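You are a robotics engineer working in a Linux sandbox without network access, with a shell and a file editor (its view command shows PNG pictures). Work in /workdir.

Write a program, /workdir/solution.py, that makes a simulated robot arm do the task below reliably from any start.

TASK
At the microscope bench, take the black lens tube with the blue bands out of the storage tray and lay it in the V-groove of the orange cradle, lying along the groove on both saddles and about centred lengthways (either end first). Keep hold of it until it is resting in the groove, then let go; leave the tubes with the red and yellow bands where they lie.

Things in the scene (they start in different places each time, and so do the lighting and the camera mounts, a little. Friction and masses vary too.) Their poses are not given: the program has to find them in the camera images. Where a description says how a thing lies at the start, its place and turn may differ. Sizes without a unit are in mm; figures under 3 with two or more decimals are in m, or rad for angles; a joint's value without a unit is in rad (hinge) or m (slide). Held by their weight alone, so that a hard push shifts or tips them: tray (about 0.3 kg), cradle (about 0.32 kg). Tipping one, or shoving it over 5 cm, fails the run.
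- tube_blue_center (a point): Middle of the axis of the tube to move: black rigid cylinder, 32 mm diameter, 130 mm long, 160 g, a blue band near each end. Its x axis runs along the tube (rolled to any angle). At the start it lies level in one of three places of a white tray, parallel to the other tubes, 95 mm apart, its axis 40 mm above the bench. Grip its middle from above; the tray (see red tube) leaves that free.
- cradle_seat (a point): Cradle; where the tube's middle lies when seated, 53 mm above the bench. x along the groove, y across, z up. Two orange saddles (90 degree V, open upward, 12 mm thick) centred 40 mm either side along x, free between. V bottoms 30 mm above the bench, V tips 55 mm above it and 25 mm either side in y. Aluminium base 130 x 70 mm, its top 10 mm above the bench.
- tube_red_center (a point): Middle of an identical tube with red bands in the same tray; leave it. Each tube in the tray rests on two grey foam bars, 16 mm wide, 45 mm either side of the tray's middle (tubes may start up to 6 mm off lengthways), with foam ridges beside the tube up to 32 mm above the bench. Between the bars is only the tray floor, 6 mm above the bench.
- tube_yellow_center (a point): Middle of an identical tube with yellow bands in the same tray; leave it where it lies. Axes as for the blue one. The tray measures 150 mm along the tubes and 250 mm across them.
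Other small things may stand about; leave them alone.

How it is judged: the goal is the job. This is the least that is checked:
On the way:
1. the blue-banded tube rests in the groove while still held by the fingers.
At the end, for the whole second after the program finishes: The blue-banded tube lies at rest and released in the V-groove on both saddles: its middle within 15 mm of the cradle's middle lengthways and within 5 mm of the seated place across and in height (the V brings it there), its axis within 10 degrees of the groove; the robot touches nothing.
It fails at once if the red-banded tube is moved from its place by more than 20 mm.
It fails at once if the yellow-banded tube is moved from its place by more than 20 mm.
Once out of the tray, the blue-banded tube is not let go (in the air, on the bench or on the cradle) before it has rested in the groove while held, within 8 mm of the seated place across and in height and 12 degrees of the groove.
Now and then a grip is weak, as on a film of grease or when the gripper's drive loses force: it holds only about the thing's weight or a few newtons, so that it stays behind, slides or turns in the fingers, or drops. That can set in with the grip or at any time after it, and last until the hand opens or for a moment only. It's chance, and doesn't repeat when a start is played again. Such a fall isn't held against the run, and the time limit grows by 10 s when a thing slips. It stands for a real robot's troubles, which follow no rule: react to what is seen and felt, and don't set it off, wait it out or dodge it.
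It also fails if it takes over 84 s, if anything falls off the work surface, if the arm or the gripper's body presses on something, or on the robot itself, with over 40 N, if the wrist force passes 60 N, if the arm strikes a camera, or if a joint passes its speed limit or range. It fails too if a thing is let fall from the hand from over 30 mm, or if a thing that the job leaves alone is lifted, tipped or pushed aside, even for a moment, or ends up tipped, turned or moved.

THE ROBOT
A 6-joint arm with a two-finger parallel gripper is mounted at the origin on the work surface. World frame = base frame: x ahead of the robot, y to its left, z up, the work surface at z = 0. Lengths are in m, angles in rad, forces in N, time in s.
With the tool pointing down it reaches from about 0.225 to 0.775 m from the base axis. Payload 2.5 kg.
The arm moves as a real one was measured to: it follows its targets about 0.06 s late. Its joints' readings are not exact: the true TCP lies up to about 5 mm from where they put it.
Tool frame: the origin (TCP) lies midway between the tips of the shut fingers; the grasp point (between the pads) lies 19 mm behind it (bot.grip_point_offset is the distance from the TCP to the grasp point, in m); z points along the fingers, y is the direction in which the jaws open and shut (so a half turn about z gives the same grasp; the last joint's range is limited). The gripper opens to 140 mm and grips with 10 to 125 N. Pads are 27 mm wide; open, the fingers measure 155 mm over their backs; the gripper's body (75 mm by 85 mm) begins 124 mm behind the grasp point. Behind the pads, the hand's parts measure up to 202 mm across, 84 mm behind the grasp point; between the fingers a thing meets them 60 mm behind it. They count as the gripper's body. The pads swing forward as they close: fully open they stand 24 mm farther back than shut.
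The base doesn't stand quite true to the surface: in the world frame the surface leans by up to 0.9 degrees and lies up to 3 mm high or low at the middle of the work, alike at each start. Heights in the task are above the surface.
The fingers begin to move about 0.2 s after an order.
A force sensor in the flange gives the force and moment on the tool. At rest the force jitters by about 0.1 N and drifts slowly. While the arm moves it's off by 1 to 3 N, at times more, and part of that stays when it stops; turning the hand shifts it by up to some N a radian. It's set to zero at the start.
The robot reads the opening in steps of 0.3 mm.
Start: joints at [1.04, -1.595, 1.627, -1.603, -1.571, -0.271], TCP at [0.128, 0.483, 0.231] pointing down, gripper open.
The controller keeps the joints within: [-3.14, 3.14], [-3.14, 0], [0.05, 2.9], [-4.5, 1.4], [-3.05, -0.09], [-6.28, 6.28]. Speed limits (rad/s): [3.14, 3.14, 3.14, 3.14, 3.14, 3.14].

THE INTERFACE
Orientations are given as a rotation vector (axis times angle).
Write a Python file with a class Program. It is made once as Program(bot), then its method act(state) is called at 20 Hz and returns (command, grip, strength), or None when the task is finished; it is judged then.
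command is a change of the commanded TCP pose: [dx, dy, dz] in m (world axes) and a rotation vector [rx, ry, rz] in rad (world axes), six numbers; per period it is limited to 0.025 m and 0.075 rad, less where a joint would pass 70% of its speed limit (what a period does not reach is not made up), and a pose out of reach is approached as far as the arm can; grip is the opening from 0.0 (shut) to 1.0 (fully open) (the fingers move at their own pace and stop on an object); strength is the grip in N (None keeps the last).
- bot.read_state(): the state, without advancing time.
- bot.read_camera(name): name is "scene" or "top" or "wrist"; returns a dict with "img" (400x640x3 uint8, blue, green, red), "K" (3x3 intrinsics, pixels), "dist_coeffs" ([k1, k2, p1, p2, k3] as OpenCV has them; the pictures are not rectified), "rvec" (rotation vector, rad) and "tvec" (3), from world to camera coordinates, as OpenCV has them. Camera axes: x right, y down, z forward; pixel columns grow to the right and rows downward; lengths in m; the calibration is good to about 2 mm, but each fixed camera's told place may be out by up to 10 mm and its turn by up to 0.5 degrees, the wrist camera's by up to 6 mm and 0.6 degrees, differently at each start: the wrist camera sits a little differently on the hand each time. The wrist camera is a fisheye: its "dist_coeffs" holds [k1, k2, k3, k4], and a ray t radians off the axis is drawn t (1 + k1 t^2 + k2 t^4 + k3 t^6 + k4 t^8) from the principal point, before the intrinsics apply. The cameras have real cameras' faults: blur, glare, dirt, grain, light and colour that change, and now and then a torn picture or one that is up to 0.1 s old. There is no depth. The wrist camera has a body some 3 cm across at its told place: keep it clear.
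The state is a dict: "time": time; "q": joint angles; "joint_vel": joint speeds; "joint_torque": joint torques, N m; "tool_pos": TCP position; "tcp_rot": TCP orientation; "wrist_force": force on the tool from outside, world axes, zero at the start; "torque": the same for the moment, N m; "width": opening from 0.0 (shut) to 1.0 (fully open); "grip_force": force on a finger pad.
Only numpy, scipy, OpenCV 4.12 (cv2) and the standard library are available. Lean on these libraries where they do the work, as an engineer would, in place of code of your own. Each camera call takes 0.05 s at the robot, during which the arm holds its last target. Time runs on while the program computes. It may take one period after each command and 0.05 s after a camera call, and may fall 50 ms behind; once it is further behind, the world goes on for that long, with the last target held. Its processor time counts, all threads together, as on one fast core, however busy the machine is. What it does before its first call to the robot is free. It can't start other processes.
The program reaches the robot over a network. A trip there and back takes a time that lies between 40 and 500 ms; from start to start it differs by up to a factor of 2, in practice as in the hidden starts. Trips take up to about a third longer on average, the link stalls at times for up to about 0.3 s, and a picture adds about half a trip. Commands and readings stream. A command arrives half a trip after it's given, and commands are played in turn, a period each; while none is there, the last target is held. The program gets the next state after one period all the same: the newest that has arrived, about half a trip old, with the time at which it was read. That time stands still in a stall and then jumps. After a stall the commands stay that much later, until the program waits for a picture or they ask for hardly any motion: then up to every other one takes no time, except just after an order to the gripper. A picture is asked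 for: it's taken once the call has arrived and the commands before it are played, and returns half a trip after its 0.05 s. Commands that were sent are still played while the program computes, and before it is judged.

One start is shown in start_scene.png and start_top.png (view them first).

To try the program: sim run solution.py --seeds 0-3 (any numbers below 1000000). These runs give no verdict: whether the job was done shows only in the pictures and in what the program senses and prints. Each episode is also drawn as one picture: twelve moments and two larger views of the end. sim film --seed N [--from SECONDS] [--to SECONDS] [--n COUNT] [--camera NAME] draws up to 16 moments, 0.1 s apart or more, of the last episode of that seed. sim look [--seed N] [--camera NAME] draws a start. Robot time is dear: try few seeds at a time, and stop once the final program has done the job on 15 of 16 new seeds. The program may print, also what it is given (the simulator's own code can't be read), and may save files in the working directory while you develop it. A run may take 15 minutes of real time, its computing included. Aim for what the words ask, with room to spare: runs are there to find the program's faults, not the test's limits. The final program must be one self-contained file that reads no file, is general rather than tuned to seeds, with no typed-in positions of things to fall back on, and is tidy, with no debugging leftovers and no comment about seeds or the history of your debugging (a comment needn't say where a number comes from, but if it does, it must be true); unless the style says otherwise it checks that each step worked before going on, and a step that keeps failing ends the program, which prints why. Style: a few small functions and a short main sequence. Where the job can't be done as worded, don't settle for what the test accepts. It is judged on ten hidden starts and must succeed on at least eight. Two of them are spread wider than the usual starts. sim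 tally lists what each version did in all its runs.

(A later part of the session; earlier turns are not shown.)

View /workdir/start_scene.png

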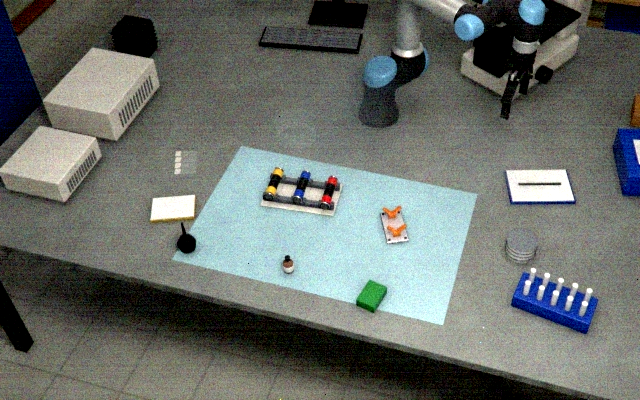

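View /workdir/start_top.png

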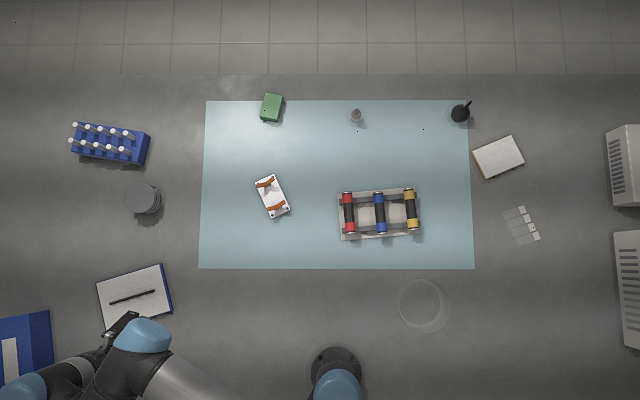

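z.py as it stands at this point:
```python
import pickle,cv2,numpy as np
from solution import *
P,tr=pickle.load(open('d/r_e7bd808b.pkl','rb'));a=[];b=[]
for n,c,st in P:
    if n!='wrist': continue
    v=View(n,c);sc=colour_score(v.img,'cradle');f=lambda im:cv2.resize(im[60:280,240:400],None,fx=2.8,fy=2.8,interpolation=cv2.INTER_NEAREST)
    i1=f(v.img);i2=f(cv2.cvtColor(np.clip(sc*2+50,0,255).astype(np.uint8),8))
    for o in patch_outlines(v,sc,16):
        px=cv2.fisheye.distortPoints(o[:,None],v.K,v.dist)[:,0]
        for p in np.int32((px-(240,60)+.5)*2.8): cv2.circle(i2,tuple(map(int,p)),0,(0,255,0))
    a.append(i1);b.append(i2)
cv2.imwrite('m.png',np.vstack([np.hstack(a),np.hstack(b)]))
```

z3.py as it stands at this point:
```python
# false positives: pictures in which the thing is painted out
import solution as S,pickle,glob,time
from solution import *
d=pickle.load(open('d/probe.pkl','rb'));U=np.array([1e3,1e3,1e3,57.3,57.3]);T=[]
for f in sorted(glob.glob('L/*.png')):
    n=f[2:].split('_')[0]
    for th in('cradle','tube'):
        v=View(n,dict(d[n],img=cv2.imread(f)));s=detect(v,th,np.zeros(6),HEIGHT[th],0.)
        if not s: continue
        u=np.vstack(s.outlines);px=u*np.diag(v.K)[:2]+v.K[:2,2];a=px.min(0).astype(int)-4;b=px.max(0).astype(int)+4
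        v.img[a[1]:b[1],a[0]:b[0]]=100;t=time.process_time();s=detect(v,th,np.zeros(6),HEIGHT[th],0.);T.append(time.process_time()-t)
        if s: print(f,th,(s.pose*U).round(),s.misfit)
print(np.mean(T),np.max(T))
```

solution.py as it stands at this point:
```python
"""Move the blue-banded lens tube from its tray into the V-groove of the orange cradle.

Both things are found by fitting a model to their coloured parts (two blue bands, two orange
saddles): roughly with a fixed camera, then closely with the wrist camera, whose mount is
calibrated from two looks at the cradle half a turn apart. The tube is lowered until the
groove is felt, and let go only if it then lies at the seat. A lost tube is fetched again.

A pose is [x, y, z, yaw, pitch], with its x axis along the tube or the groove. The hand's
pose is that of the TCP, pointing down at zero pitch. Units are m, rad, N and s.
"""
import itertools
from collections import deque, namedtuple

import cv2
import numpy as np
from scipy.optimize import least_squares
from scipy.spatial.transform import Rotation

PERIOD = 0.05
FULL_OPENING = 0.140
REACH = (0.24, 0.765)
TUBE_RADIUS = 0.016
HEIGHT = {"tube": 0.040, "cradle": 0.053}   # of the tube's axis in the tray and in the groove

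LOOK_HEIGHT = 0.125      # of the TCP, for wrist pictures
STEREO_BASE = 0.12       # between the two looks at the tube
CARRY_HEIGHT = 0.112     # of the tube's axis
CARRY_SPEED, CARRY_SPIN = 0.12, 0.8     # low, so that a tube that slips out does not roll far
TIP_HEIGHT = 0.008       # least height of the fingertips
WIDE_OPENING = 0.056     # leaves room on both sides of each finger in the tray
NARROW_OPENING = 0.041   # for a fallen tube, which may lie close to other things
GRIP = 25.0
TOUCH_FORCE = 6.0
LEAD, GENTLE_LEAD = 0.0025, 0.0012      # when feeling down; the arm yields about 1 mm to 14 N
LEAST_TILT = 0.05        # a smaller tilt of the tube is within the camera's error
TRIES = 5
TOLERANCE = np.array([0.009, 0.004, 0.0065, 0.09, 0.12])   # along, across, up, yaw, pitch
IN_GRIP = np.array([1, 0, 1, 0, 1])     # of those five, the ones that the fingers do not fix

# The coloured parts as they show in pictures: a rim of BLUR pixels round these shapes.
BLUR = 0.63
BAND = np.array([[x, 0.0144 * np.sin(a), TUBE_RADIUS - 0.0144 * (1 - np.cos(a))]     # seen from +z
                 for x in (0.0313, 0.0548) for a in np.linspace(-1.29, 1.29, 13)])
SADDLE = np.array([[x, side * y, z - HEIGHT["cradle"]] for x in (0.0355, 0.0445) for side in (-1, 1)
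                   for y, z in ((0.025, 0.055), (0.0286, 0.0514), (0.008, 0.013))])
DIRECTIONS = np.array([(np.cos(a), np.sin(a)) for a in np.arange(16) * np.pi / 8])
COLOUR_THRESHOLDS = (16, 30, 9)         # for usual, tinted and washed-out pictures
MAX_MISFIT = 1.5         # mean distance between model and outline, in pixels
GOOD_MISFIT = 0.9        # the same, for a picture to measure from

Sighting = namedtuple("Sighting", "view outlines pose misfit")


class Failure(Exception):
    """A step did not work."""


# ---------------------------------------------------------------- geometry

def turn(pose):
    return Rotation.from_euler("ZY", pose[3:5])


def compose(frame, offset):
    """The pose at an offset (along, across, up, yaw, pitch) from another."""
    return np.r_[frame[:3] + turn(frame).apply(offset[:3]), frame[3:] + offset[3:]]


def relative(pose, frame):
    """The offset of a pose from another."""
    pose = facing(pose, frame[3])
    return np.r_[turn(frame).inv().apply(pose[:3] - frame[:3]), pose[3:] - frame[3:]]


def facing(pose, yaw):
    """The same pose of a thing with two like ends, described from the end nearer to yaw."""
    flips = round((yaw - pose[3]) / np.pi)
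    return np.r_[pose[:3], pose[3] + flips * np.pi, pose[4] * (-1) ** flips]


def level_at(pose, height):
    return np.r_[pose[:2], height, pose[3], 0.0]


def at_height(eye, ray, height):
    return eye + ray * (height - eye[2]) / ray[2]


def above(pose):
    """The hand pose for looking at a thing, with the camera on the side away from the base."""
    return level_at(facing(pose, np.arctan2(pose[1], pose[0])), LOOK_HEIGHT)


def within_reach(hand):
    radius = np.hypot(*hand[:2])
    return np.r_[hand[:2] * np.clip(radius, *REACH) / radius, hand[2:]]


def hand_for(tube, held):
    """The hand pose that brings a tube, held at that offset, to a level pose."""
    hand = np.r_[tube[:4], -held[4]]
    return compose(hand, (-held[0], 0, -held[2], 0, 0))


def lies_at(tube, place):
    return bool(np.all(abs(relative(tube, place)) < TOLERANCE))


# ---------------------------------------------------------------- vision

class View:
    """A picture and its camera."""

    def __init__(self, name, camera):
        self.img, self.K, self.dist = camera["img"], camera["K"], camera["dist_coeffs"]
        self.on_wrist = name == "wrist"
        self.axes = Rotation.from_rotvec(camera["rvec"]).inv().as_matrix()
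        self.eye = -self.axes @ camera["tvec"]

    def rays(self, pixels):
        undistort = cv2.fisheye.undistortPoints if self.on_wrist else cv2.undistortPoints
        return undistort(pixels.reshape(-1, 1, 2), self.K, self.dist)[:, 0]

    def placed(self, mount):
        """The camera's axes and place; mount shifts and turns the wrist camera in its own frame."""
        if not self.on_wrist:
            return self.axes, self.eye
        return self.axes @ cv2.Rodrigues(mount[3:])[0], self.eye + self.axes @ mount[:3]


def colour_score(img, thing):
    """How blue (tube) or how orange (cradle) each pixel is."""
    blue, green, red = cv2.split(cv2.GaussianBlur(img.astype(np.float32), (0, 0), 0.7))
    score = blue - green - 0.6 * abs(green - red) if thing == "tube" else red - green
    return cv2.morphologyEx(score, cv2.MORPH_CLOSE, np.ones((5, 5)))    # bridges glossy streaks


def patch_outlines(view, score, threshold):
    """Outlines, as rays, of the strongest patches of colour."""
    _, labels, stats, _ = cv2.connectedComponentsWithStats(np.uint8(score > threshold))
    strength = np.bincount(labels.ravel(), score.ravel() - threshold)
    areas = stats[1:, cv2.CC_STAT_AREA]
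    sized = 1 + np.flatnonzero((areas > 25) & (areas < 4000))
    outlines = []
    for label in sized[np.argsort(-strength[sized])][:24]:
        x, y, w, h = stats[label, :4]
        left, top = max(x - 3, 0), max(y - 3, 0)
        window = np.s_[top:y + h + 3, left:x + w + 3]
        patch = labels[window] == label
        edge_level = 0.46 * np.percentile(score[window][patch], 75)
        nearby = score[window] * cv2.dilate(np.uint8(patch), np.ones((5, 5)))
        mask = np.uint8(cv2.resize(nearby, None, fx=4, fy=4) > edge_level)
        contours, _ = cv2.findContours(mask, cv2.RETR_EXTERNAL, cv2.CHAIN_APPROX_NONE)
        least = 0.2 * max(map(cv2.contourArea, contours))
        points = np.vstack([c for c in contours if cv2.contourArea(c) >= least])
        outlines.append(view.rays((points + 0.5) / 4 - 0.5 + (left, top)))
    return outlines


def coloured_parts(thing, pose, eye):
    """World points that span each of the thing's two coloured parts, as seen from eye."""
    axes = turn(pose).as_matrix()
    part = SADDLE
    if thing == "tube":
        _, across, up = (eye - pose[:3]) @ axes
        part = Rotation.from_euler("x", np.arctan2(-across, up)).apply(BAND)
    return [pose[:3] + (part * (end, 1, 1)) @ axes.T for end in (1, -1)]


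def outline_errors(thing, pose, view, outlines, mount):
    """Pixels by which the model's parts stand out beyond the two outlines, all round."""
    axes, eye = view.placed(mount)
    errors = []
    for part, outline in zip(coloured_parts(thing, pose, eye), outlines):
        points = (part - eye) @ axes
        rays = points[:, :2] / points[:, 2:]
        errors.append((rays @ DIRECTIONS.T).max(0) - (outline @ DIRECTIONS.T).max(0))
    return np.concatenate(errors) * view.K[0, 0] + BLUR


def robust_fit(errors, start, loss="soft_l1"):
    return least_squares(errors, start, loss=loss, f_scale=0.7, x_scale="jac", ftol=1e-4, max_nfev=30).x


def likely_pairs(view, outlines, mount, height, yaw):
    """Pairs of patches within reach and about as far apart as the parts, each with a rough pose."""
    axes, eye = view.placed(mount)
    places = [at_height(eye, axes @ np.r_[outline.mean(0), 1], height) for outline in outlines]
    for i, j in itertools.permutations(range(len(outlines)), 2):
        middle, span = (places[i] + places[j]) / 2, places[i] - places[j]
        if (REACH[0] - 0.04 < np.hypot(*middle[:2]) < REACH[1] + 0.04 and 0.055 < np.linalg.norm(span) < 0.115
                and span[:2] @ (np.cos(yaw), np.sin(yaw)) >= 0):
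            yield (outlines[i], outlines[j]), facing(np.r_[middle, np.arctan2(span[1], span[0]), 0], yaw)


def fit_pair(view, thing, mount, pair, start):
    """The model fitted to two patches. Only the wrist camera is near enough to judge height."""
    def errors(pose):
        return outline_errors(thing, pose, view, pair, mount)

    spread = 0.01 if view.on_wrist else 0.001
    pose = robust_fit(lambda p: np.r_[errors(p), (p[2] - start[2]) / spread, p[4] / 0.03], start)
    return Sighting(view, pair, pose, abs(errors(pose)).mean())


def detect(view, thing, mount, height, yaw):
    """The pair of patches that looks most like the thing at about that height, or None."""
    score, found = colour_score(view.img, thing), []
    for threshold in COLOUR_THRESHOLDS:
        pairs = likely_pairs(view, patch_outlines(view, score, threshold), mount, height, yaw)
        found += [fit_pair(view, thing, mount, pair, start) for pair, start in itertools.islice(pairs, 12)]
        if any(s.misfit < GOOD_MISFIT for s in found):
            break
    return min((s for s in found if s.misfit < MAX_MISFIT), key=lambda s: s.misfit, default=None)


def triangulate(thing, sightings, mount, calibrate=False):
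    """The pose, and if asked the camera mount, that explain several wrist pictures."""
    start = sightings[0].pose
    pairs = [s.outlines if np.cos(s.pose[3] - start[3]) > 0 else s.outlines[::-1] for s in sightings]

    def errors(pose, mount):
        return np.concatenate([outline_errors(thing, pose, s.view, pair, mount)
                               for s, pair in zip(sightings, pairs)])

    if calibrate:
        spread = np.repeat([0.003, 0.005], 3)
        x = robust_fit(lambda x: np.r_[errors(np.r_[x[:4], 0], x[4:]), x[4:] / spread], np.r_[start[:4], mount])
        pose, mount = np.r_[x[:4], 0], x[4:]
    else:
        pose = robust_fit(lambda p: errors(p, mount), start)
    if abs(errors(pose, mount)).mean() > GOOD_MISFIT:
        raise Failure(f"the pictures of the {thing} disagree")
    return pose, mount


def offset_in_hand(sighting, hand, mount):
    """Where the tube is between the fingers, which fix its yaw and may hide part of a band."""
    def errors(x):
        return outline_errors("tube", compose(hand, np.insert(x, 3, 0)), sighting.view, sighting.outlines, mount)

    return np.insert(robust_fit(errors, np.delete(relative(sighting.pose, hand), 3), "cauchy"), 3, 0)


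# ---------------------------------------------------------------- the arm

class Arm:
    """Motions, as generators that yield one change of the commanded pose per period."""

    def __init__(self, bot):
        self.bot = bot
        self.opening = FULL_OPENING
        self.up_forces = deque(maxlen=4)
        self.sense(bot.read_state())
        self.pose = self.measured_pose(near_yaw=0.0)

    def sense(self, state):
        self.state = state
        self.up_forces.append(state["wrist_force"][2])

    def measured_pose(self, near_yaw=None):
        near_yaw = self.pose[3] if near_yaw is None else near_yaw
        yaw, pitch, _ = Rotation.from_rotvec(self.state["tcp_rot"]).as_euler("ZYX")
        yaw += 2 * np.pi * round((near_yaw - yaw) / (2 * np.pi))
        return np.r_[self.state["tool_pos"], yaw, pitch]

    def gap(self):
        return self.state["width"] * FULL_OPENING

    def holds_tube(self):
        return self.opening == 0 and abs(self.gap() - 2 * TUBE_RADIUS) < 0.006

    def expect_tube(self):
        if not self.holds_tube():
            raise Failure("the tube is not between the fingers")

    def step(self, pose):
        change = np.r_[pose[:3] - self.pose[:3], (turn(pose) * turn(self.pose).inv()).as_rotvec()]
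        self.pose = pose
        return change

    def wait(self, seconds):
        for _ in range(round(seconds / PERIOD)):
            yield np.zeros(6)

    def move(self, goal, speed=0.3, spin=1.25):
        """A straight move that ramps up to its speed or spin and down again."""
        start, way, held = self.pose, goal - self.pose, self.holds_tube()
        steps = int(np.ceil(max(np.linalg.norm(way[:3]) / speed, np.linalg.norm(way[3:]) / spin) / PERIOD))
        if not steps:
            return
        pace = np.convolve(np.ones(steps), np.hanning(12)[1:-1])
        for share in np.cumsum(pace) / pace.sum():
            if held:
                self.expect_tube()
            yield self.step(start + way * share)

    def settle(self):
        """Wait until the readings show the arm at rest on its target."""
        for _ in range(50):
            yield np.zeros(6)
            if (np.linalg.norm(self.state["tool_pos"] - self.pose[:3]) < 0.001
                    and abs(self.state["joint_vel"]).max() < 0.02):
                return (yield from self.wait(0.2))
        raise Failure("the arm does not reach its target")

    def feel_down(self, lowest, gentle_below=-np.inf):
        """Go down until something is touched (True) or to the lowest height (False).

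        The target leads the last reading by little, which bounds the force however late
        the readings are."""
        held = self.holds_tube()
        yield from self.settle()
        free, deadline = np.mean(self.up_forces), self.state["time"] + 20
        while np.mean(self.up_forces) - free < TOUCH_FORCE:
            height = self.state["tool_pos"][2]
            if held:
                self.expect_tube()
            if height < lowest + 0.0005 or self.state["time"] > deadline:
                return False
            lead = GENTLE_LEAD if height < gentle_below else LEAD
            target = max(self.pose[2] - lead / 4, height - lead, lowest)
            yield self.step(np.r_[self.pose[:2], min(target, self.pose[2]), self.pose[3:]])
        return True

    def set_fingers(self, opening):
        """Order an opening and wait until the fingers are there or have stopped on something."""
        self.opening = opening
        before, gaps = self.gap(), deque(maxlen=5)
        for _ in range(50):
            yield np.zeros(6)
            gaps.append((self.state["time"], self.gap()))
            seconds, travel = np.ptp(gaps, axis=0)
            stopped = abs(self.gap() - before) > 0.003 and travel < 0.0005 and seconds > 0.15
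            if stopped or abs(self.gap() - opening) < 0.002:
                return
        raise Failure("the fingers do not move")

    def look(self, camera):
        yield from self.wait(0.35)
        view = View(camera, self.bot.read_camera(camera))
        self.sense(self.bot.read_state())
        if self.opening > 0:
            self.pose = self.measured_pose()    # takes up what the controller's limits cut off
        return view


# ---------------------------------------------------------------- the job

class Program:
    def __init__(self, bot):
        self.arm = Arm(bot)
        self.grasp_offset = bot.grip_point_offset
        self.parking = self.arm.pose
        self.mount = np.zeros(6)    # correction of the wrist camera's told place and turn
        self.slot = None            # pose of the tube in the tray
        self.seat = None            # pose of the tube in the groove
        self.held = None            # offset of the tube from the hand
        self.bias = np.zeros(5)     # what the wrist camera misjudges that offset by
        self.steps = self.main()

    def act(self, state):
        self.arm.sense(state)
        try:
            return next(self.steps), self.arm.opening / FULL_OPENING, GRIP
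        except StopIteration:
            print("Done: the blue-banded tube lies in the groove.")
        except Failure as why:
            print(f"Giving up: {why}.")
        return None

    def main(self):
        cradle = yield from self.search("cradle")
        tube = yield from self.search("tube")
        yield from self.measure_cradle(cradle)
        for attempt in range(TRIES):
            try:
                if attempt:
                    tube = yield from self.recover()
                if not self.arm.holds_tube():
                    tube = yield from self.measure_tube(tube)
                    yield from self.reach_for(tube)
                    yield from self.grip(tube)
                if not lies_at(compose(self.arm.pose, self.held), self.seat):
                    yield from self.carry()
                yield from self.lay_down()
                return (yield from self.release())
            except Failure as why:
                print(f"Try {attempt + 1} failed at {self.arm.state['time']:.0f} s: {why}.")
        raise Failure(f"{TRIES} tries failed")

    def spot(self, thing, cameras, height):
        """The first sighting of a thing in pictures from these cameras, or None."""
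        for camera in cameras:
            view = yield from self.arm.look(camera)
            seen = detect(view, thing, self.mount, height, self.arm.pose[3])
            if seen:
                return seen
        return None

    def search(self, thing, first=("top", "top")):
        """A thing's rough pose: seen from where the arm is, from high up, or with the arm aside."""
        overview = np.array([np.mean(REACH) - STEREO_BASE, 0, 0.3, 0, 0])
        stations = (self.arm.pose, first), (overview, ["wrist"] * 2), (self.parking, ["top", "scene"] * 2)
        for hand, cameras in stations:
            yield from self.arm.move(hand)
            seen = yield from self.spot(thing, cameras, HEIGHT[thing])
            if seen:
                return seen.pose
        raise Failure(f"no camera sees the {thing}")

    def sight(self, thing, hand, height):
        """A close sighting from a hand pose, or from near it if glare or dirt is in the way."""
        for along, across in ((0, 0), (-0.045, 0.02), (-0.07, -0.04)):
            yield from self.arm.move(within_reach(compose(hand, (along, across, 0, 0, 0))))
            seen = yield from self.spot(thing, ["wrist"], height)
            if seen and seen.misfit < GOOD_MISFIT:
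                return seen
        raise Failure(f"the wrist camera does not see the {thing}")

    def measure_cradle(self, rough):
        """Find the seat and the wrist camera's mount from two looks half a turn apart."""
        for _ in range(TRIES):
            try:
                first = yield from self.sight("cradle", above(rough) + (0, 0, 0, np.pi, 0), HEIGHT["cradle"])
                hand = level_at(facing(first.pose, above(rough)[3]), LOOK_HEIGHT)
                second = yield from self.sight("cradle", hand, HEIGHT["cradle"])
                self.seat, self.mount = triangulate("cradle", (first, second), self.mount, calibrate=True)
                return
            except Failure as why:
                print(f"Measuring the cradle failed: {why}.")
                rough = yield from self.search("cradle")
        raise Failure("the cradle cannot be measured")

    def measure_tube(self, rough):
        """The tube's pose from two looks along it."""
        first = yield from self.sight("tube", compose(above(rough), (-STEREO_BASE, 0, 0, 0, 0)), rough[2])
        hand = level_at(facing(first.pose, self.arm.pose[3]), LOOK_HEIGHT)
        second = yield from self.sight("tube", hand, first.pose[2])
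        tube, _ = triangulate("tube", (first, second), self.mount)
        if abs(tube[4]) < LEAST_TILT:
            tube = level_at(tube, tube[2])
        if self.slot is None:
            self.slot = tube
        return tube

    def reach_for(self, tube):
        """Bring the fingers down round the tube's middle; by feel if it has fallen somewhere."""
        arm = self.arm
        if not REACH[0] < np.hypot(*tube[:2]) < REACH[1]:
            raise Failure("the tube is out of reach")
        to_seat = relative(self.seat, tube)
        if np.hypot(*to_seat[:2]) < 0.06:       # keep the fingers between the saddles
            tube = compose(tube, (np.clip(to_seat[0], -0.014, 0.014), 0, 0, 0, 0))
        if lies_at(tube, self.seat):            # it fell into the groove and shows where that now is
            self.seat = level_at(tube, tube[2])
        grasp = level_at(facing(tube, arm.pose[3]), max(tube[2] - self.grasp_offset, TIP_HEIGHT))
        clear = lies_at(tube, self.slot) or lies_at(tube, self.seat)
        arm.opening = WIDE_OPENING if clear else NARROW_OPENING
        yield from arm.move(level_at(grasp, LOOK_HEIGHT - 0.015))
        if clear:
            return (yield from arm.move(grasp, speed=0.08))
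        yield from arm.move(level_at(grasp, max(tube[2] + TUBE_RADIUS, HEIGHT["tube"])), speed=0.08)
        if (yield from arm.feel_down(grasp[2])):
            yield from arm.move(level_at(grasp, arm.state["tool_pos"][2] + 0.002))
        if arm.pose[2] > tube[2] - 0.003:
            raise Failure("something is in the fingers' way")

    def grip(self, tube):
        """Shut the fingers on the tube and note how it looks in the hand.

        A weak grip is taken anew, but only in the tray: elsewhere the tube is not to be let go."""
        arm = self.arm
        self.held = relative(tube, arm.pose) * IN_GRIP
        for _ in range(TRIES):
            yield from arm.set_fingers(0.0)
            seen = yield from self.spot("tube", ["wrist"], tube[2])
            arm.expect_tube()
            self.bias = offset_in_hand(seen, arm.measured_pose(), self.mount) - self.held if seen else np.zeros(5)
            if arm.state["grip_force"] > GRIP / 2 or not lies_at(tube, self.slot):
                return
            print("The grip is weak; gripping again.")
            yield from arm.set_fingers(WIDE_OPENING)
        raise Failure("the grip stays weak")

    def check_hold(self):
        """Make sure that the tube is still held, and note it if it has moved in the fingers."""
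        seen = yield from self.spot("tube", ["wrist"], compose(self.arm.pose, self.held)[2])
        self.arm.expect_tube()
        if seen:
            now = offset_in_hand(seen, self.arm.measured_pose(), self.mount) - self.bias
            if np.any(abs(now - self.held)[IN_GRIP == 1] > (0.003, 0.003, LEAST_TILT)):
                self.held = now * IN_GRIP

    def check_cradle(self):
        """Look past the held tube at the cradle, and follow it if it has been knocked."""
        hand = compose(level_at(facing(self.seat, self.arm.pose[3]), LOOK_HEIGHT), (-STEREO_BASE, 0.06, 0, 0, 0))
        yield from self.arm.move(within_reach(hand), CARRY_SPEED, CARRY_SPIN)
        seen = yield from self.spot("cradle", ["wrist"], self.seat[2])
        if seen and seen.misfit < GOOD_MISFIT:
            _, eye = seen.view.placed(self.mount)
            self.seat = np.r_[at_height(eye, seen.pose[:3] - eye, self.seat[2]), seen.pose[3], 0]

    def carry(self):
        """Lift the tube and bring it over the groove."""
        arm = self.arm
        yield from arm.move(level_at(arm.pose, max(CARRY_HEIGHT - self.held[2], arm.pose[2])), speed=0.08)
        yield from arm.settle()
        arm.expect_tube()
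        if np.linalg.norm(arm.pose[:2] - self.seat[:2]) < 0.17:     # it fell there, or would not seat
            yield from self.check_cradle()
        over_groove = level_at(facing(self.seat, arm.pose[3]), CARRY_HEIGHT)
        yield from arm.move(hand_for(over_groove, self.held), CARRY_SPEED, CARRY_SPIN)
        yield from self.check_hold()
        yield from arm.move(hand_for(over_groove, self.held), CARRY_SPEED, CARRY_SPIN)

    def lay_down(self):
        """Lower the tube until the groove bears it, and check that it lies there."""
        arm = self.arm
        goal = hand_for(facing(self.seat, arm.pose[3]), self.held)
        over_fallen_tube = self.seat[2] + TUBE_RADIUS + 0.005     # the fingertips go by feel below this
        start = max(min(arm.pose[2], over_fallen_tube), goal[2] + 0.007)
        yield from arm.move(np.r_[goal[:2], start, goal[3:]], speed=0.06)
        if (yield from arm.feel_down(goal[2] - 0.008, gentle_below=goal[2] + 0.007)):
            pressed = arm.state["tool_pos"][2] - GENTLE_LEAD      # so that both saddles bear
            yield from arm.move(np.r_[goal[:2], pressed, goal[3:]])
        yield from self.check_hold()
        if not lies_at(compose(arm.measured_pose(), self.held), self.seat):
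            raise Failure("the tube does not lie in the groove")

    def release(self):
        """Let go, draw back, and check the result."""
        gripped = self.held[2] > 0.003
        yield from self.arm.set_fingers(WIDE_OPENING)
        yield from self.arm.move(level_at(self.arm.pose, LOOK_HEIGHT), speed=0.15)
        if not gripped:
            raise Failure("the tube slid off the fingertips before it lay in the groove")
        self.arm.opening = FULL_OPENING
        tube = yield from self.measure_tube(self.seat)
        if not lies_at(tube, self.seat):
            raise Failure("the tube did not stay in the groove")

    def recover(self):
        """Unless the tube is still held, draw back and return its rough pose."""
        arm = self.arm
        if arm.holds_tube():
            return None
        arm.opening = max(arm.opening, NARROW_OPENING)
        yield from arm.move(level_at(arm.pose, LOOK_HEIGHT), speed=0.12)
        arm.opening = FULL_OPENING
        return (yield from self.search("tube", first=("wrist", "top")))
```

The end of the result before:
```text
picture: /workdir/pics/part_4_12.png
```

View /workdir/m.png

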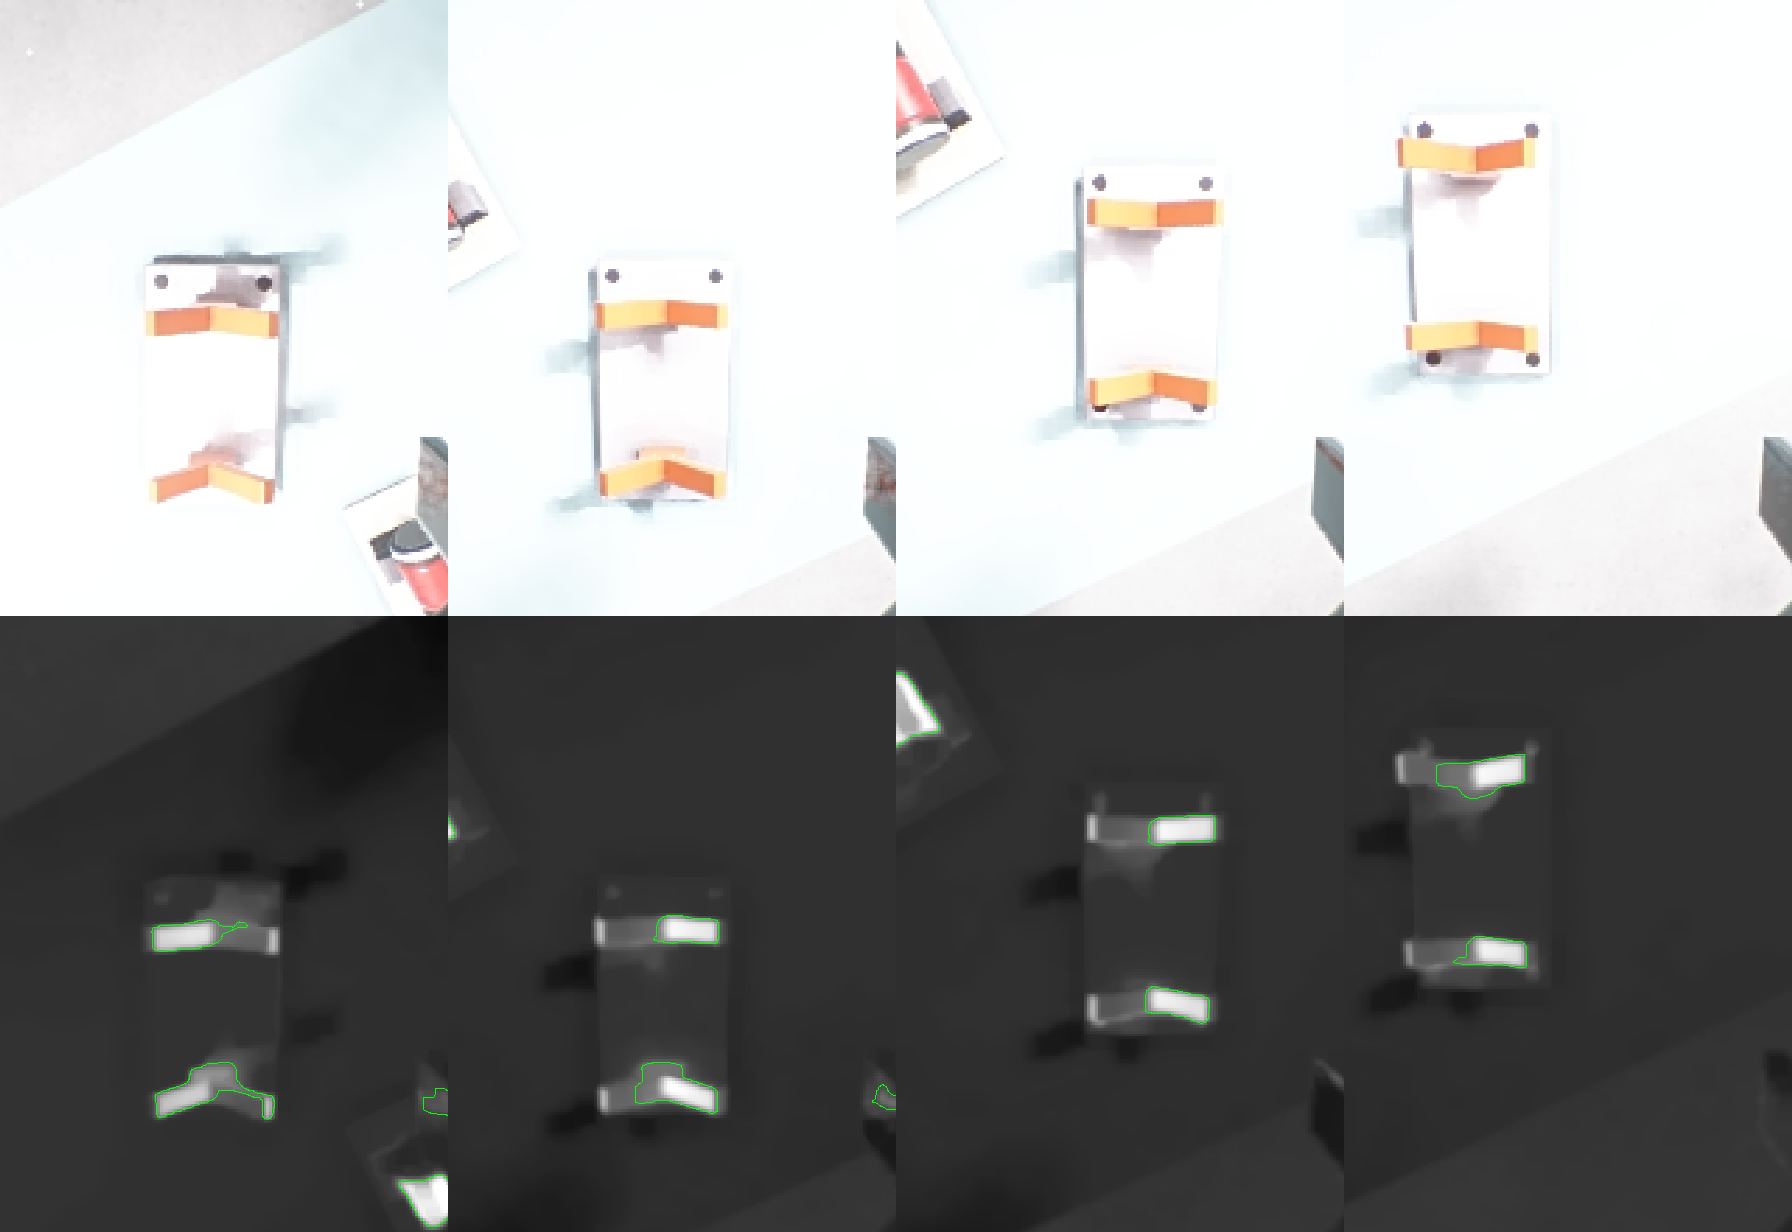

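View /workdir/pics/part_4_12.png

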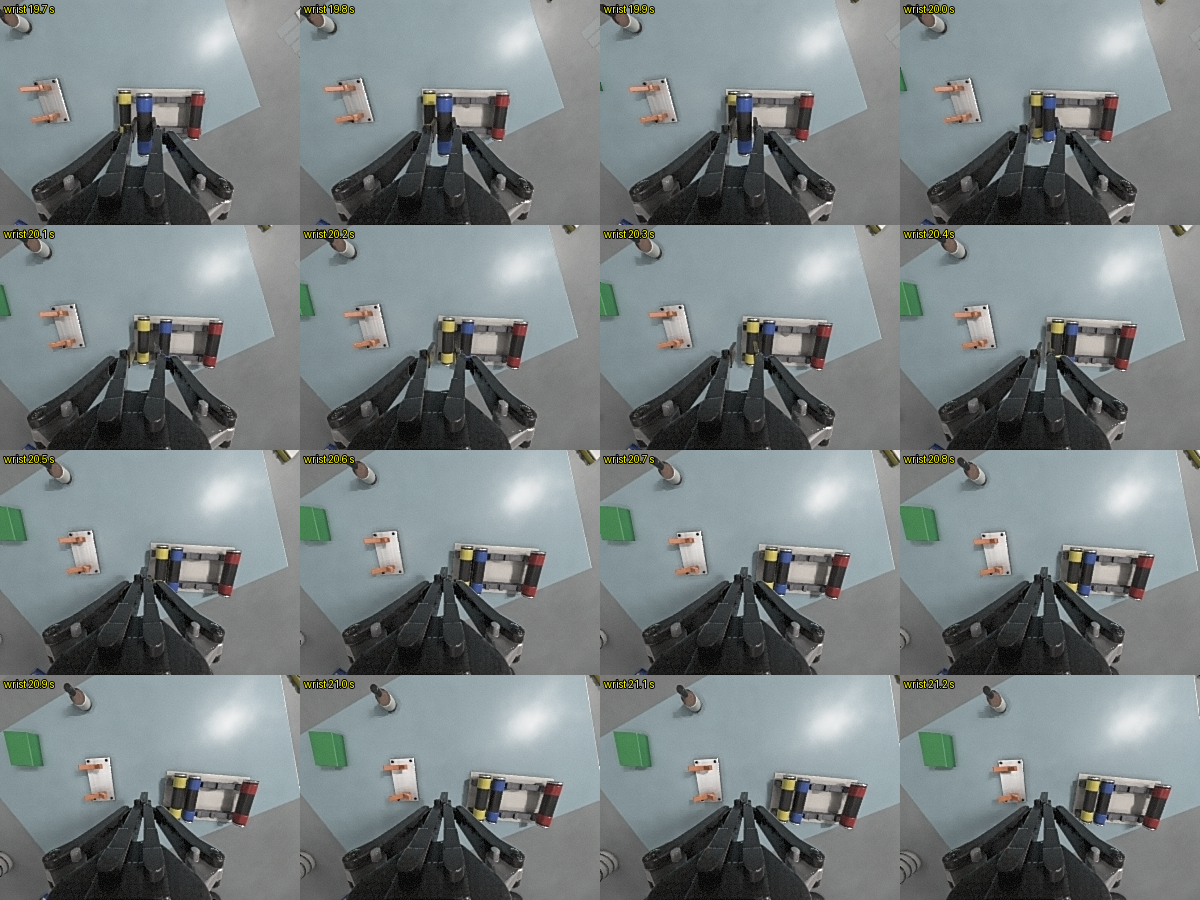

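```bash
cd /workdir; cat > ev.py <<'E'
import solution as S,pickle,glob,sys
from solution import *
cv2.setNumThreads(1)
np.set_printoptions(precision=2,suppress=True,linewidth=200)
SC={'c0':lambda b,g,r:r-g,'c1':lambda b,g,r:r-.5*g-.5*b,'c2':lambda b,g,r:r-.25*g-.75*b,'c3':lambda b,g,r:r-b,
 't0':lambda b,g,r:b-g-.6*abs(g-r),'t1':lambda b,g,r:b-g-.3*abs(g-r),'t2':lambda b,g,r:b-np.maximum(g,r),'t3':lambda b,g,r:np.minimum(b-.8*g-.2*r,b-r)}
k=sys.argv[1];th='cradle' if k[0]=='c' else 'tube'
S.colour_score=lambda img,t:cv2.morphologyEx(SC[k](*cv2.split(cv2.GaussianBlur(img.astype(np.float32),(0,0),.7))),cv2.MORPH_CLOSE,np.ones((5,5)))
logs=[(f,pickle.load(open(f,'rb'))[0]) for f in sorted(glob.glob('d/r_*'))];base={}
for gain in(1,.55,1.35,1.7,2.1):
    M=[];D=[];bad=0;Z=[]
    for f,P in logs:
        if th=='tube' and 'e7bd' in f: continue
        ss=[]
        for i in((2,3) if th=='cradle' else (4,5)):
            v=View('wrist',dict(P[i][1],img=np.clip(P[i][1]['img']*float(gain),0,255).astype(np.uint8)));s=detect(v,th,np.zeros(6),HEIGHT[th],0.)
            M.append(s.misfit if s else 9);ss.append(s)
        if all(s and s.misfit<.9 for s in ss):
            S.GOOD_MISFIT=9;p=triangulate(th,ss,np.zeros(6),th=='cradle')[0];S.GOOD_MISFIT=.9
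            base.setdefault(f,p);D.append(relative(p,base[f])[:3]*1e3);Z.append(p[2])
    M=np.array(M);print(k,gain,'bad',(M>.9).sum(),'/',len(M),'med %.2f'%np.median(M),'p90 %.2f'%np.percentile(M,90),'maxdev',np.abs(D).max(0) if D else '', 'z %.1f'%(np.mean(Z)*1e3))
E
for k in c0 c1 c2 c3; do OMP_NUM_THREADS=1 python3 ev.py $k > o$k.txt 2>&1 & done; wait; for k in t0 t1 t2 t3; do OMP_NUM_THREADS=1 python3 ev.py $k > o$k.txt 2>&1 & done; wait; cat o[ct]?.txt
```

```text
numpy/_core/fromnumeric.py:3860: RuntimeWarning: Mean of empty slice.
  return _methods._mean(a, axis=axis, dtype=dtype,
numpy/_core/_methods.py:144: RuntimeWarning: invalid value encountered in scalar divide
  ret = ret.dtype.type(ret / rcount)
c0 1 bad 1 / 42 med 0.21 p90 0.36 maxdev [0. 0. 0.] z 52.3
c0 0.55 bad 2 / 42 med 0.21 p90 0.37 maxdev [0.05 0.04 0.85] z 52.0
c0 1.35 bad 17 / 42 med 0.50 p90 9.00 maxdev [0.78 1.67 5.75] z 49.5
c0 1.7 bad 39 / 42 med 9.00 p90 9.00 maxdev [0.19 0.11 0.63] z 55.9
c0 2.1 bad 42 / 42 med 9.00 p90 9.00 maxdev  z nan
c1 1 bad 0 / 42 med 0.22 p90 0.37 maxdev [0. 0. 0.] z 51.6
c1 0.55 bad 0 / 42 med 0.23 p90 0.38 maxdev [0.07 0.1  1.13] z 51.3
c1 1.35 bad 4 / 42 med 0.36 p90 0.55 maxdev [0.65 2.13 6.48] z 49.4
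c1 1.7 bad 20 / 42 med 0.88 p90 9.00 maxdev [0.92 2.63 9.35] z 44.6
c1 2.1 bad 40 / 42 med 9.00 p90 9.00 maxdev [ 0.94  1.9  12.6 ] z 37.7
c2 1 bad 0 / 42 med 0.23 p90 0.38 maxdev [0. 0. 0.] z 51.6
c2 0.55 bad 0 / 42 med 0.24 p90 0.38 maxdev [0.09 0.04 2.23] z 51.1
c2 1.35 bad 4 / 42 med 0.32 p90 0.50 maxdev [0.51 1.8  5.15] z 49.9
c2 1.7 bad 10 / 42 med 0.55 p90 9.00 maxdev [ 0.8   2.21 13.93] z 45.1
c2 2.1 bad 36 / 42 med 9.00 p90 9.00 maxdev [ 0.85  2.71 13.08] z 42.9
c3 1 bad 0 / 42 med 0.24 p90 0.36 maxdev [0. 0. 0.] z 51.3
c3 0.55 bad 0 / 42 med 0.24 p90 0.37 maxdev [0.03 0.03 0.78] z 51.1
c3 1.35 bad 4 / 42 med 0.27 p90 0.48 maxdev [0.42 1.51 4.1 ] z 50.0
c3 1.7 bad 9 / 42 med 0.52 p90 9.00 maxdev [ 0.76  2.16 11.18] z 45.7
c3 2.1 bad 36 / 42 med 9.00 p90 9.00 maxdev [ 0.78  2.7  11.14] z 43.2
numpy/_core/fromnumeric.py:3860: RuntimeWarning: Mean of empty slice.
  return _methods._mean(a, axis=axis, dtype=dtype,
numpy/_core/_methods.py:144: RuntimeWarning: invalid value encountered in scalar divide
  ret = ret.dtype.type(ret / rcount)
t0 1 bad 0 / 40 med 0.38 p90 0.52 maxdev [0. 0. 0.] z 39.8
t0 0.55 bad 0 / 40 med 0.39 p90 0.57 maxdev [0.05 0.14 0.25] z 39.7
t0 1.35 bad 6 / 40 med 0.59 p90 1.18 maxdev [0.36 0.96 2.09] z 40.5
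t0 1.7 bad 30 / 40 med 1.16 p90 9.00 maxdev [0.13 1.16 1.47] z 37.5
t0 2.1 bad 37 / 40 med 9.00 p90 9.00 maxdev  z nan
numpy/_core/fromnumeric.py:3860: RuntimeWarning: Mean of empty slice.
  return _methods._mean(a, axis=axis, dtype=dtype,
numpy/_core/_methods.py:144: RuntimeWarning: invalid value encountered in scalar divide
  ret = ret.dtype.type(ret / rcount)
t1 1 bad 0 / 40 med 0.38 p90 0.46 maxdev [0. 0. 0.] z 39.9
t1 0.55 bad 0 / 40 med 0.38 p90 0.46 maxdev [0.06 0.1  0.38] z 39.8
t1 1.35 bad 5 / 40 med 0.55 p90 1.01 maxdev [0.26 0.86 1.6 ] z 40.6
t1 1.7 bad 28 / 40 med 1.07 p90 9.00 maxdev [0.12 0.94 2.04] z 38.2
t1 2.1 bad 38 / 40 med 9.00 p90 9.00 maxdev  z nan
numpy/_core/fromnumeric.py:3860: RuntimeWarning: Mean of empty slice.
  return _methods._mean(a, axis=axis, dtype=dtype,
numpy/_core/_methods.py:144: RuntimeWarning: invalid value encountered in scalar divide
  ret = ret.dtype.type(ret / rcount)
t2 1 bad 0 / 40 med 0.36 p90 0.43 maxdev [0. 0. 0.] z 40.1
t2 0.55 bad 0 / 40 med 0.36 p90 0.43 maxdev [0.04 0.04 0.18] z 40.0
t2 1.35 bad 5 / 40 med 0.52 p90 0.96 maxdev [0.27 0.74 1.99] z 40.7
t2 1.7 bad 24 / 40 med 0.97 p90 9.00 maxdev [0.21 1.17 2.05] z 40.7
t2 2.1 bad 37 / 40 med 9.00 p90 9.00 maxdev  z nan
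t3 1 bad 0 / 40 med 0.35 p90 0.44 maxdev [0. 0. 0.] z 40.2
t3 0.55 bad 0 / 40 med 0.35 p90 0.44 maxdev [0.04 0.05 0.2 ] z 40.1
t3 1.35 bad 6 / 40 med 0.51 p90 0.96 maxdev [0.25 0.7  2.17] z 40.8
t3 1.7 bad 21 / 40 med 0.99 p90 9.00 maxdev [0.61 1.05 4.09] z 41.3
t3 2.1 bad 36 / 40 med 9.00 p90 9.00 maxdev [0.11 0.37 2.8 ] z 39.1
```

```bash
cd /workdir; cp solution.py v20.py; python3 - <<'E'
s=open('solution.py').read()
def rep(a,b):
    global s
    assert s.count(a)==1,a
    s=s.replace(a,b)
def between(a,b,new):
    global s
    i=s.index(a);j=s.index(b,i) if b else len(s)
    s=s[:i]+new+s[j:]
between("def colour_score","def patch_outlines",'''def colour_scores(img, thing):
    """Maps of how blue (tube) or how orange (cradle) each pixel is, the usually better one first.

    The second blue map is for overexposed pictures, in which the bands turn pale."""
    blue, green, red = cv2.split(cv2.GaussianBlur(img.astype(np.float32), (0, 0), 0.7))
    scores = (blue - np.maximum(green, red), blue - red) if thing == "tube" else (red - blue, red - green)
    return [cv2.morphologyEx(s, cv2.MORPH_CLOSE, np.ones((5, 5))) for s in scores]   # bridges glossy streaks


''')
rep("""    score, found = colour_score(view.img, thing), []
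    for threshold in COLOUR_THRESHOLDS:
""","""    found = []
    for threshold, score in itertools.product(COLOUR_THRESHOLDS, colour_scores(view.img, thing)):
""")
rep("COLOUR_THRESHOLDS = (16, 30, 9)         # for usual, tinted and washed-out pictures","COLOUR_THRESHOLDS = (16, 30, 55, 9)     # tried in turn, as pictures may be tinted or washed out")
open('solution.py','w').write(s)
e=open('ev.py').read()
i=e.index("S.colour_score=");j=e.index("logs=")
e=e[:i]+"if k[1]=='1':\n    rf=S.robust_fit;S.robust_fit=lambda e,s,loss=None:rf(e,s,'cauchy' if len(s)>5 else 'soft_l1')\nif k[1]=='2':\n    rf=S.robust_fit;S.robust_fit=lambda e,s,loss=None:rf(e,s,'linear' if len(s)>5 else 'soft_l1')\n"+e[j:]
e=e.replace("np.abs(D).max(0) if D else ''","(np.abs(D).max(0),np.percentile(np.abs(D)[:,2],80).round(1)) if D else ''")
open('ev.py','w').write(e)
E
rm o[ct]?.txt; for k in c0 c1 c2 t0; do OMP_NUM_THREADS=1 python3 ev.py $k > o$k.txt 2>/dev/null & done; wait; cat o[ct]?.txt
```

```text
c0 1 bad 0 / 42 med 0.22 p90 0.36 maxdev (array([0., 0., 0.]), np.float64(0.0)) z 51.2
c0 0.55 bad 0 / 42 med 0.24 p90 0.37 maxdev (array([0.08, 0.25, 1.83]), np.float64(0.4)) z 51.1
c0 1.35 bad 4 / 42 med 0.27 p90 0.48 maxdev (array([0.42, 1.51, 4.1 ]), np.float64(2.7)) z 49.9
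c0 1.7 bad 9 / 42 med 0.52 p90 9.00 maxdev (array([ 0.76,  2.16, 11.18]), np.float64(7.6)) z 45.7
c0 2.1 bad 36 / 42 med 9.00 p90 9.00 maxdev (array([ 0.78,  2.45, 10.93]), np.float64(10.6)) z 43.2
c1 1 bad 0 / 42 med 0.22 p90 0.36 maxdev (array([0., 0., 0.]), np.float64(0.0)) z 50.9
c1 0.55 bad 0 / 42 med 0.24 p90 0.37 maxdev (array([0.1 , 0.25, 1.98]), np.float64(0.5)) z 50.8
c1 1.35 bad 4 / 42 med 0.27 p90 0.48 maxdev (array([0.39, 1.41, 3.85]), np.float64(2.5)) z 49.8
c1 1.7 bad 9 / 42 med 0.52 p90 9.00 maxdev (array([ 0.75,  2.27, 11.  ]), np.float64(7.8)) z 45.6
c1 2.1 bad 36 / 42 med 9.00 p90 9.00 maxdev (array([ 0.7 ,  2.49, 11.03]), np.float64(10.7)) z 43.4
c2 1 bad 0 / 42 med 0.22 p90 0.36 maxdev (array([0., 0., 0.]), np.float64(0.0)) z 51.6
c2 0.55 bad 0 / 42 med 0.24 p90 0.37 maxdev (array([0.07, 0.23, 1.58]), np.float64(0.4)) z 51.5
c2 1.35 bad 4 / 42 med 0.27 p90 0.48 maxdev (array([0.55, 1.61, 4.23]), np.float64(2.9)) z 50.0
c2 1.7 bad 9 / 42 med 0.52 p90 9.00 maxdev (array([ 1.21,  2.15, 11.07]), np.float64(7.2)) z 46.2
c2 2.1 bad 36 / 42 med 9.00 p90 9.00 maxdev (array([ 0.98,  2.47, 10.62]), np.float64(10.4)) z 43.2
t0 1 bad 0 / 40 med 0.36 p90 0.43 maxdev (array([0., 0., 0.]), np.float64(0.0)) z 40.1
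t0 0.55 bad 0 / 40 med 0.36 p90 0.43 maxdev (array([0.04, 0.04, 0.18]), np.float64(0.1)) z 40.0
t0 1.35 bad 3 / 40 med 0.52 p90 0.79 maxdev (array([0.27, 0.74, 2.64]), np.float64(1.6)) z 40.9
t0 1.7 bad 13 / 40 med 0.79 p90 1.38 maxdev (array([0.54, 1.55, 3.61]), np.float64(2.8)) z 41.4
t0 2.1 bad 32 / 40 med 5.21 p90 9.00 maxdev (array([0.3 , 0.34, 2.85]), np.float64(2.9)) z 39.0
```

```bash
cd /workdir; python3 - <<'E'
s=open('solution.py').read()
def rep(a,b):
    global s
    assert s.count(a)==1,a
    s=s.replace(a,b)
rep("# The coloured parts as they show in pictures: a rim of BLUR pixels round these shapes.","# The coloured parts, about the tube's middle, as fitted to pictures: these shapes with a rim of BLUR pixels.")
rep("""SADDLE = np.array([[x, side * y, z - HEIGHT["cradle"]] for x in (0.0355, 0.0445) for side in (-1, 1)
                   for y, z in ((0.025, 0.055), (0.0286, 0.0514), (0.008, 0.013))])""","""SADDLE = np.array([[x, side * y, z] for x in (0.0355, 0.0445) for side in (-1, 1)
                   for y, z in ((0.025, 0.0), (0.0286, -0.0036), (0.008, -0.042))])""")
rep("0.0065, 0.09","0.0075, 0.09")
rep("""        if not lies_at(compose(arm.measured_pose(), self.held), self.seat):
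            raise Failure("the tube does not lie in the groove")
""","""        tube = compose(arm.measured_pose(), self.held)
        if not lies_at(tube, self.seat):
            raise Failure("the tube does not lie in the groove")
        self.seat = level_at(self.seat, tube[2])
""")
open('solution.py','w').write(s)
E
cat > z.py <<'E'
import solution as S,pickle,glob
from solution import *
np.set_printoptions(precision=2,suppress=True,linewidth=200)
d=pickle.load(open('d/probe.pkl','rb'));U=np.array([1e3,1e3,1e3,57.3,57.3])
import v20
for f in sorted(glob.glob('L/*.png')):
    n=f[2:].split('_')[0];v=View(n,dict(d[n],img=cv2.imread(f)))
    for th in('cradle','tube'):
        s=detect(v,th,np.zeros(6),HEIGHT[th],0.);o=v20.detect(v,th,np.zeros(6),HEIGHT[th],0.)
        if not s or not o or np.linalg.norm(s.pose[:2]-o.pose[:2])>.01 or (n=='top' and s.misfit>.8): print(f,th,s and (s.pose*U,round(s.misfit,2)),o and (o.pose*U,round(o.misfit,2)))
E
python3 z.py; echo FP; python3 z3.py; cat solution.py hook.py > dev.py; sim run dev.py --seeds 214
```

```text
L/scene_102.png cradle (array([ 545.83, -138.24,   52.96,    6.15,   -2.78]), np.float64(0.45)) None
L/scene_103.png cradle (array([475.82,  89.  ,  52.91,   8.19,   1.9 ]), np.float64(1.24)) None
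L/scene_105.png cradle (array([ 521.59, -130.32,   52.92,    1.95,   -0.3 ]), np.float64(0.87)) None
L/scene_106.png cradle (array([684.72,  91.48,  52.91, -21.44,   2.43]), np.float64(1.1)) None
L/scene_111.png tube (array([509.14,  89.34,  39.97,  40.44, -10.57]), np.float64(0.95)) (array([445.5 ,  73.58,  39.96, -20.22,  -0.33]), np.float64(0.97))
L/top_105.png tube (array([549.98, 330.05,  39.94,   7.16,   0.03]), np.float64(0.82)) (array([549.97, 329.89,  39.94,   7.22,   0.07]), np.float64(0.93))
L/top_115.png tube (array([ 531.91, -147.73,   39.95,   31.21,    0.03]), np.float64(0.82)) (array([ 531.78, -147.85,   39.96,   30.99,    0.01]), np.float64(0.82))
L/top_139.png tube (array([613.19, -29.46,  39.92,  -8.96,   0.31]), np.float64(0.81)) (array([613.25, -29.31,  39.93,  -9.09,   0.25]), np.float64(0.73))
FP
L/scene_100.png tube [732.  69.  40.  65.  -1.] 0.918278010677156
L/scene_105.png tube [606. 304.  40.   9.   2.] 1.398429506098347
L/scene_108.png tube [745.  52.  40.  21. -22.] 1.052459743557438
L/scene_109.png tube [ 499. -258.   40.    1.    3.] 1.4845581417455336
L/top_123.png tube [ 367. -302.   40.   -8.   -0.] 1.1986377732041937
L/top_136.png tube [ 367. -349.   40.   64.  -31.] 1.3350857448878877
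0.08664652899107146 0.18841437000000028
seed 214: ran (45.77 s, 0.94 s of it while the program computed)
  peaks (forces smoothed over 0.04 s; joint_speed as a share of its limit): {'wrist_N': 21.27, 'joint_speed': 0.48}
  printed:
      0.1 detect cradle F [ 431.5 -114.5   52.9  153.     0.2] 0.67
      1.2 detect tube F [597.1 137.8  40.    0.7   0.1] 0.43
      5.0 detect cradle W [ 437.1 -112.1   49.5  152.6   -0.6] 0.25
      9.2 detect cradle W [ 434.9 -115.1   50.1  -27.1    1.2] 0.3
      9.2 triangulate cradle [ 435.7 -113.4   49.7  152.7    0. ] [-1.3 -0.2 -0.   0.7 -1.6 -0.1]
     11.7 detect tube W [603.9 138.7  40.1  -0.1   0.5] 0.68
     13.8 detect tube W [605.4 138.9  42.5   0.6  -1.3] 0.52
     13.8 triangulate tube [604.3 138.9  38.9   0.3   0.3] [-1.3 -0.2 -0.   0.7 -1.6 -0.1]
     13.8 lies_at [ -33.9 -301.6  -10.9   27.6   -0. ] False
     13.8 lies_at [0. 0. 0. 0. 0.] True
     18.1 detect tube W [605.9 139.1  41.6   0.2  -1.7] 0.58
     18.1 offset_in_hand [ 1.8  0.  22.7  0.  -2.4]
     18.1 lies_at [ -33.9 -301.6  -10.9   27.6   -0. ] False
     24.3 detect tube W [ 436.9 -113.8  114.3  -27.    -1.8] 0.49
     24.3 offset_in_hand [ 1.8  0.2 22.6  0.  -2.9]
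     37.4 detect tube W [ 437.8 -114.5   54.7  -27.    -2. ] 0.53
     37.4 offset_in_hand [ 2.1  0.  23.7  0.  -3. ]
     37.4 lies_at [-0.7  0.1  1.5  0.   0.1] True
     41.3 detect tube W [ 435.3 -114.4   55.   -27.7    2.1] 0.54
     43.5 detect tube W [ 436.4 -114.8   53.4  -27.    -1. ] 0.26
     43.5 triangulate tube [ 435.9 -114.6   52.1  -27.3   -0.2] [-1.3 -0.2 -0.   0.7 -1.6 -0.1]
     43.5 lies_at [-0.7  1.   0.9  0.  -0. ] True
    Done: the blue-banded tube lies in the groove.
    log d/r_e7bd808b.pkl
seed 214 drawn, picture: /workdir/pics/film_46_214.png
1 run
```

```bash
cd /workdir; python3 - <<'E'
s=open('solution.py').read()
i=s.index("def colour_scores");j=s.index("def patch_outlines")
s=s[:i]+'''def colour_scores(view, thing):
    """Maps of how orange (cradle) or how blue (tube) each pixel is, the usually better one first."""
    blue, green, red = cv2.split(cv2.GaussianBlur(view.img.astype(np.float32), (0, 0), 0.7))
    scores = [red - blue] if thing == "cradle" else [blue - np.maximum(green, red)]
    if view.on_wrist:       # for overexposed bands, and for saddles on a warm background
        scores.append(red - green if thing == "cradle" else blue - red)
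    return [cv2.morphologyEx(s, cv2.MORPH_CLOSE, np.ones((5, 5))) for s in scores]   # bridges glossy streaks


'''+s[j:]
s=s.replace("colour_scores(view.img, thing)","colour_scores(view, thing)")
open('solution.py','w').write(s)
E
python3 z.py; echo FP; python3 z3.py
cat > z4.py <<'E'
import pickle,glob
from solution import *
n=fp=miss=0
for f in sorted(glob.glob('d/r_*')):
    P=pickle.load(open(f,'rb'))[0]
    for i,(nm,c,st) in enumerate(P):
        if nm!='wrist' or i<4 or i>8: continue
        v=View(nm,c);h=st['tool_pos'][2]+.019 if st['width']<.3 else .04;s=detect(v,'tube',np.zeros(6),h,0.)
        if not s: print('none',f,i,round(st['width']*140));continue
        if s.misfit>1.1: print('poor',f,i,s.misfit)
        px=cv2.fisheye.distortPoints(np.vstack(s.outlines)[:,None],v.K,v.dist)[:,0];a=np.maximum(px.min(0).astype(int)-4,0);b=px.max(0).astype(int)+4
        v.img[a[1]:b[1],a[0]:b[0]]=100;s=detect(v,'tube',np.zeros(6),h,0.);n+=1
        if s: print('FP',f,i,s.pose.round(3),s.misfit)
print(n)
E
python3 z4.py
```

```text
L/scene_102.png cradle (array([ 545.83, -138.24,   52.96,    6.15,   -2.78]), np.float64(0.45)) None
L/scene_103.png cradle (array([475.82,  89.  ,  52.91,   8.19,   1.9 ]), np.float64(1.24)) None
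L/scene_105.png cradle (array([ 521.59, -130.32,   52.92,    1.95,   -0.3 ]), np.float64(0.87)) None
L/scene_106.png cradle (array([684.72,  91.48,  52.91, -21.44,   2.43]), np.float64(1.1)) None
L/top_105.png tube (array([549.98, 330.05,  39.94,   7.16,   0.03]), np.float64(0.82)) (array([549.97, 329.89,  39.94,   7.22,   0.07]), np.float64(0.93))
L/top_115.png tube (array([ 531.91, -147.73,   39.95,   31.21,    0.03]), np.float64(0.82)) (array([ 531.78, -147.85,   39.96,   30.99,    0.01]), np.float64(0.82))
L/top_123.png tube (array([587.1 , -77.34,  39.92, -13.59,   0.36]), np.float64(0.99)) (array([587.68, -77.03,  39.91, -14.01,   0.35]), np.float64(1.35))
L/top_139.png tube (array([613.19, -29.46,  39.92,  -8.96,   0.31]), np.float64(0.81)) (array([613.25, -29.31,  39.93,  -9.09,   0.25]), np.float64(0.73))
FP
L/scene_105.png tube [606. 304.  40.   9.   2.] 1.398429506098347
L/scene_109.png tube [ 499. -258.   40.    1.    3.] 1.4845581417455336
L/top_136.png tube [ 367. -349.   40.   64.  -31.] 1.3350857448878877
0.045266535428571494 0.10626175999999976
FP d/r_3e885fe4.pkl 7 [ 0.089 -0.545 -0.113  0.346  0.13 ] 1.3474186170857814
FP d/r_3e885fe4.pkl 8 [ 0.343 -0.156 -0.029 -0.247  0.125] 1.4257043566875465
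FP d/r_a70a83e6.pkl 4 [ 0.544 -0.33  -0.151 -1.331 -0.008] 1.4029648042534546
FP d/r_a70a83e6.pkl 6 [ 0.522 -0.359 -0.186  1.159  0.399] 1.2621082059668174
none d/r_c0511fd9.pkl 8 8
none d/r_c84e536c.pkl 7 0
none d/r_c84e536c.pkl 8 0
97
```

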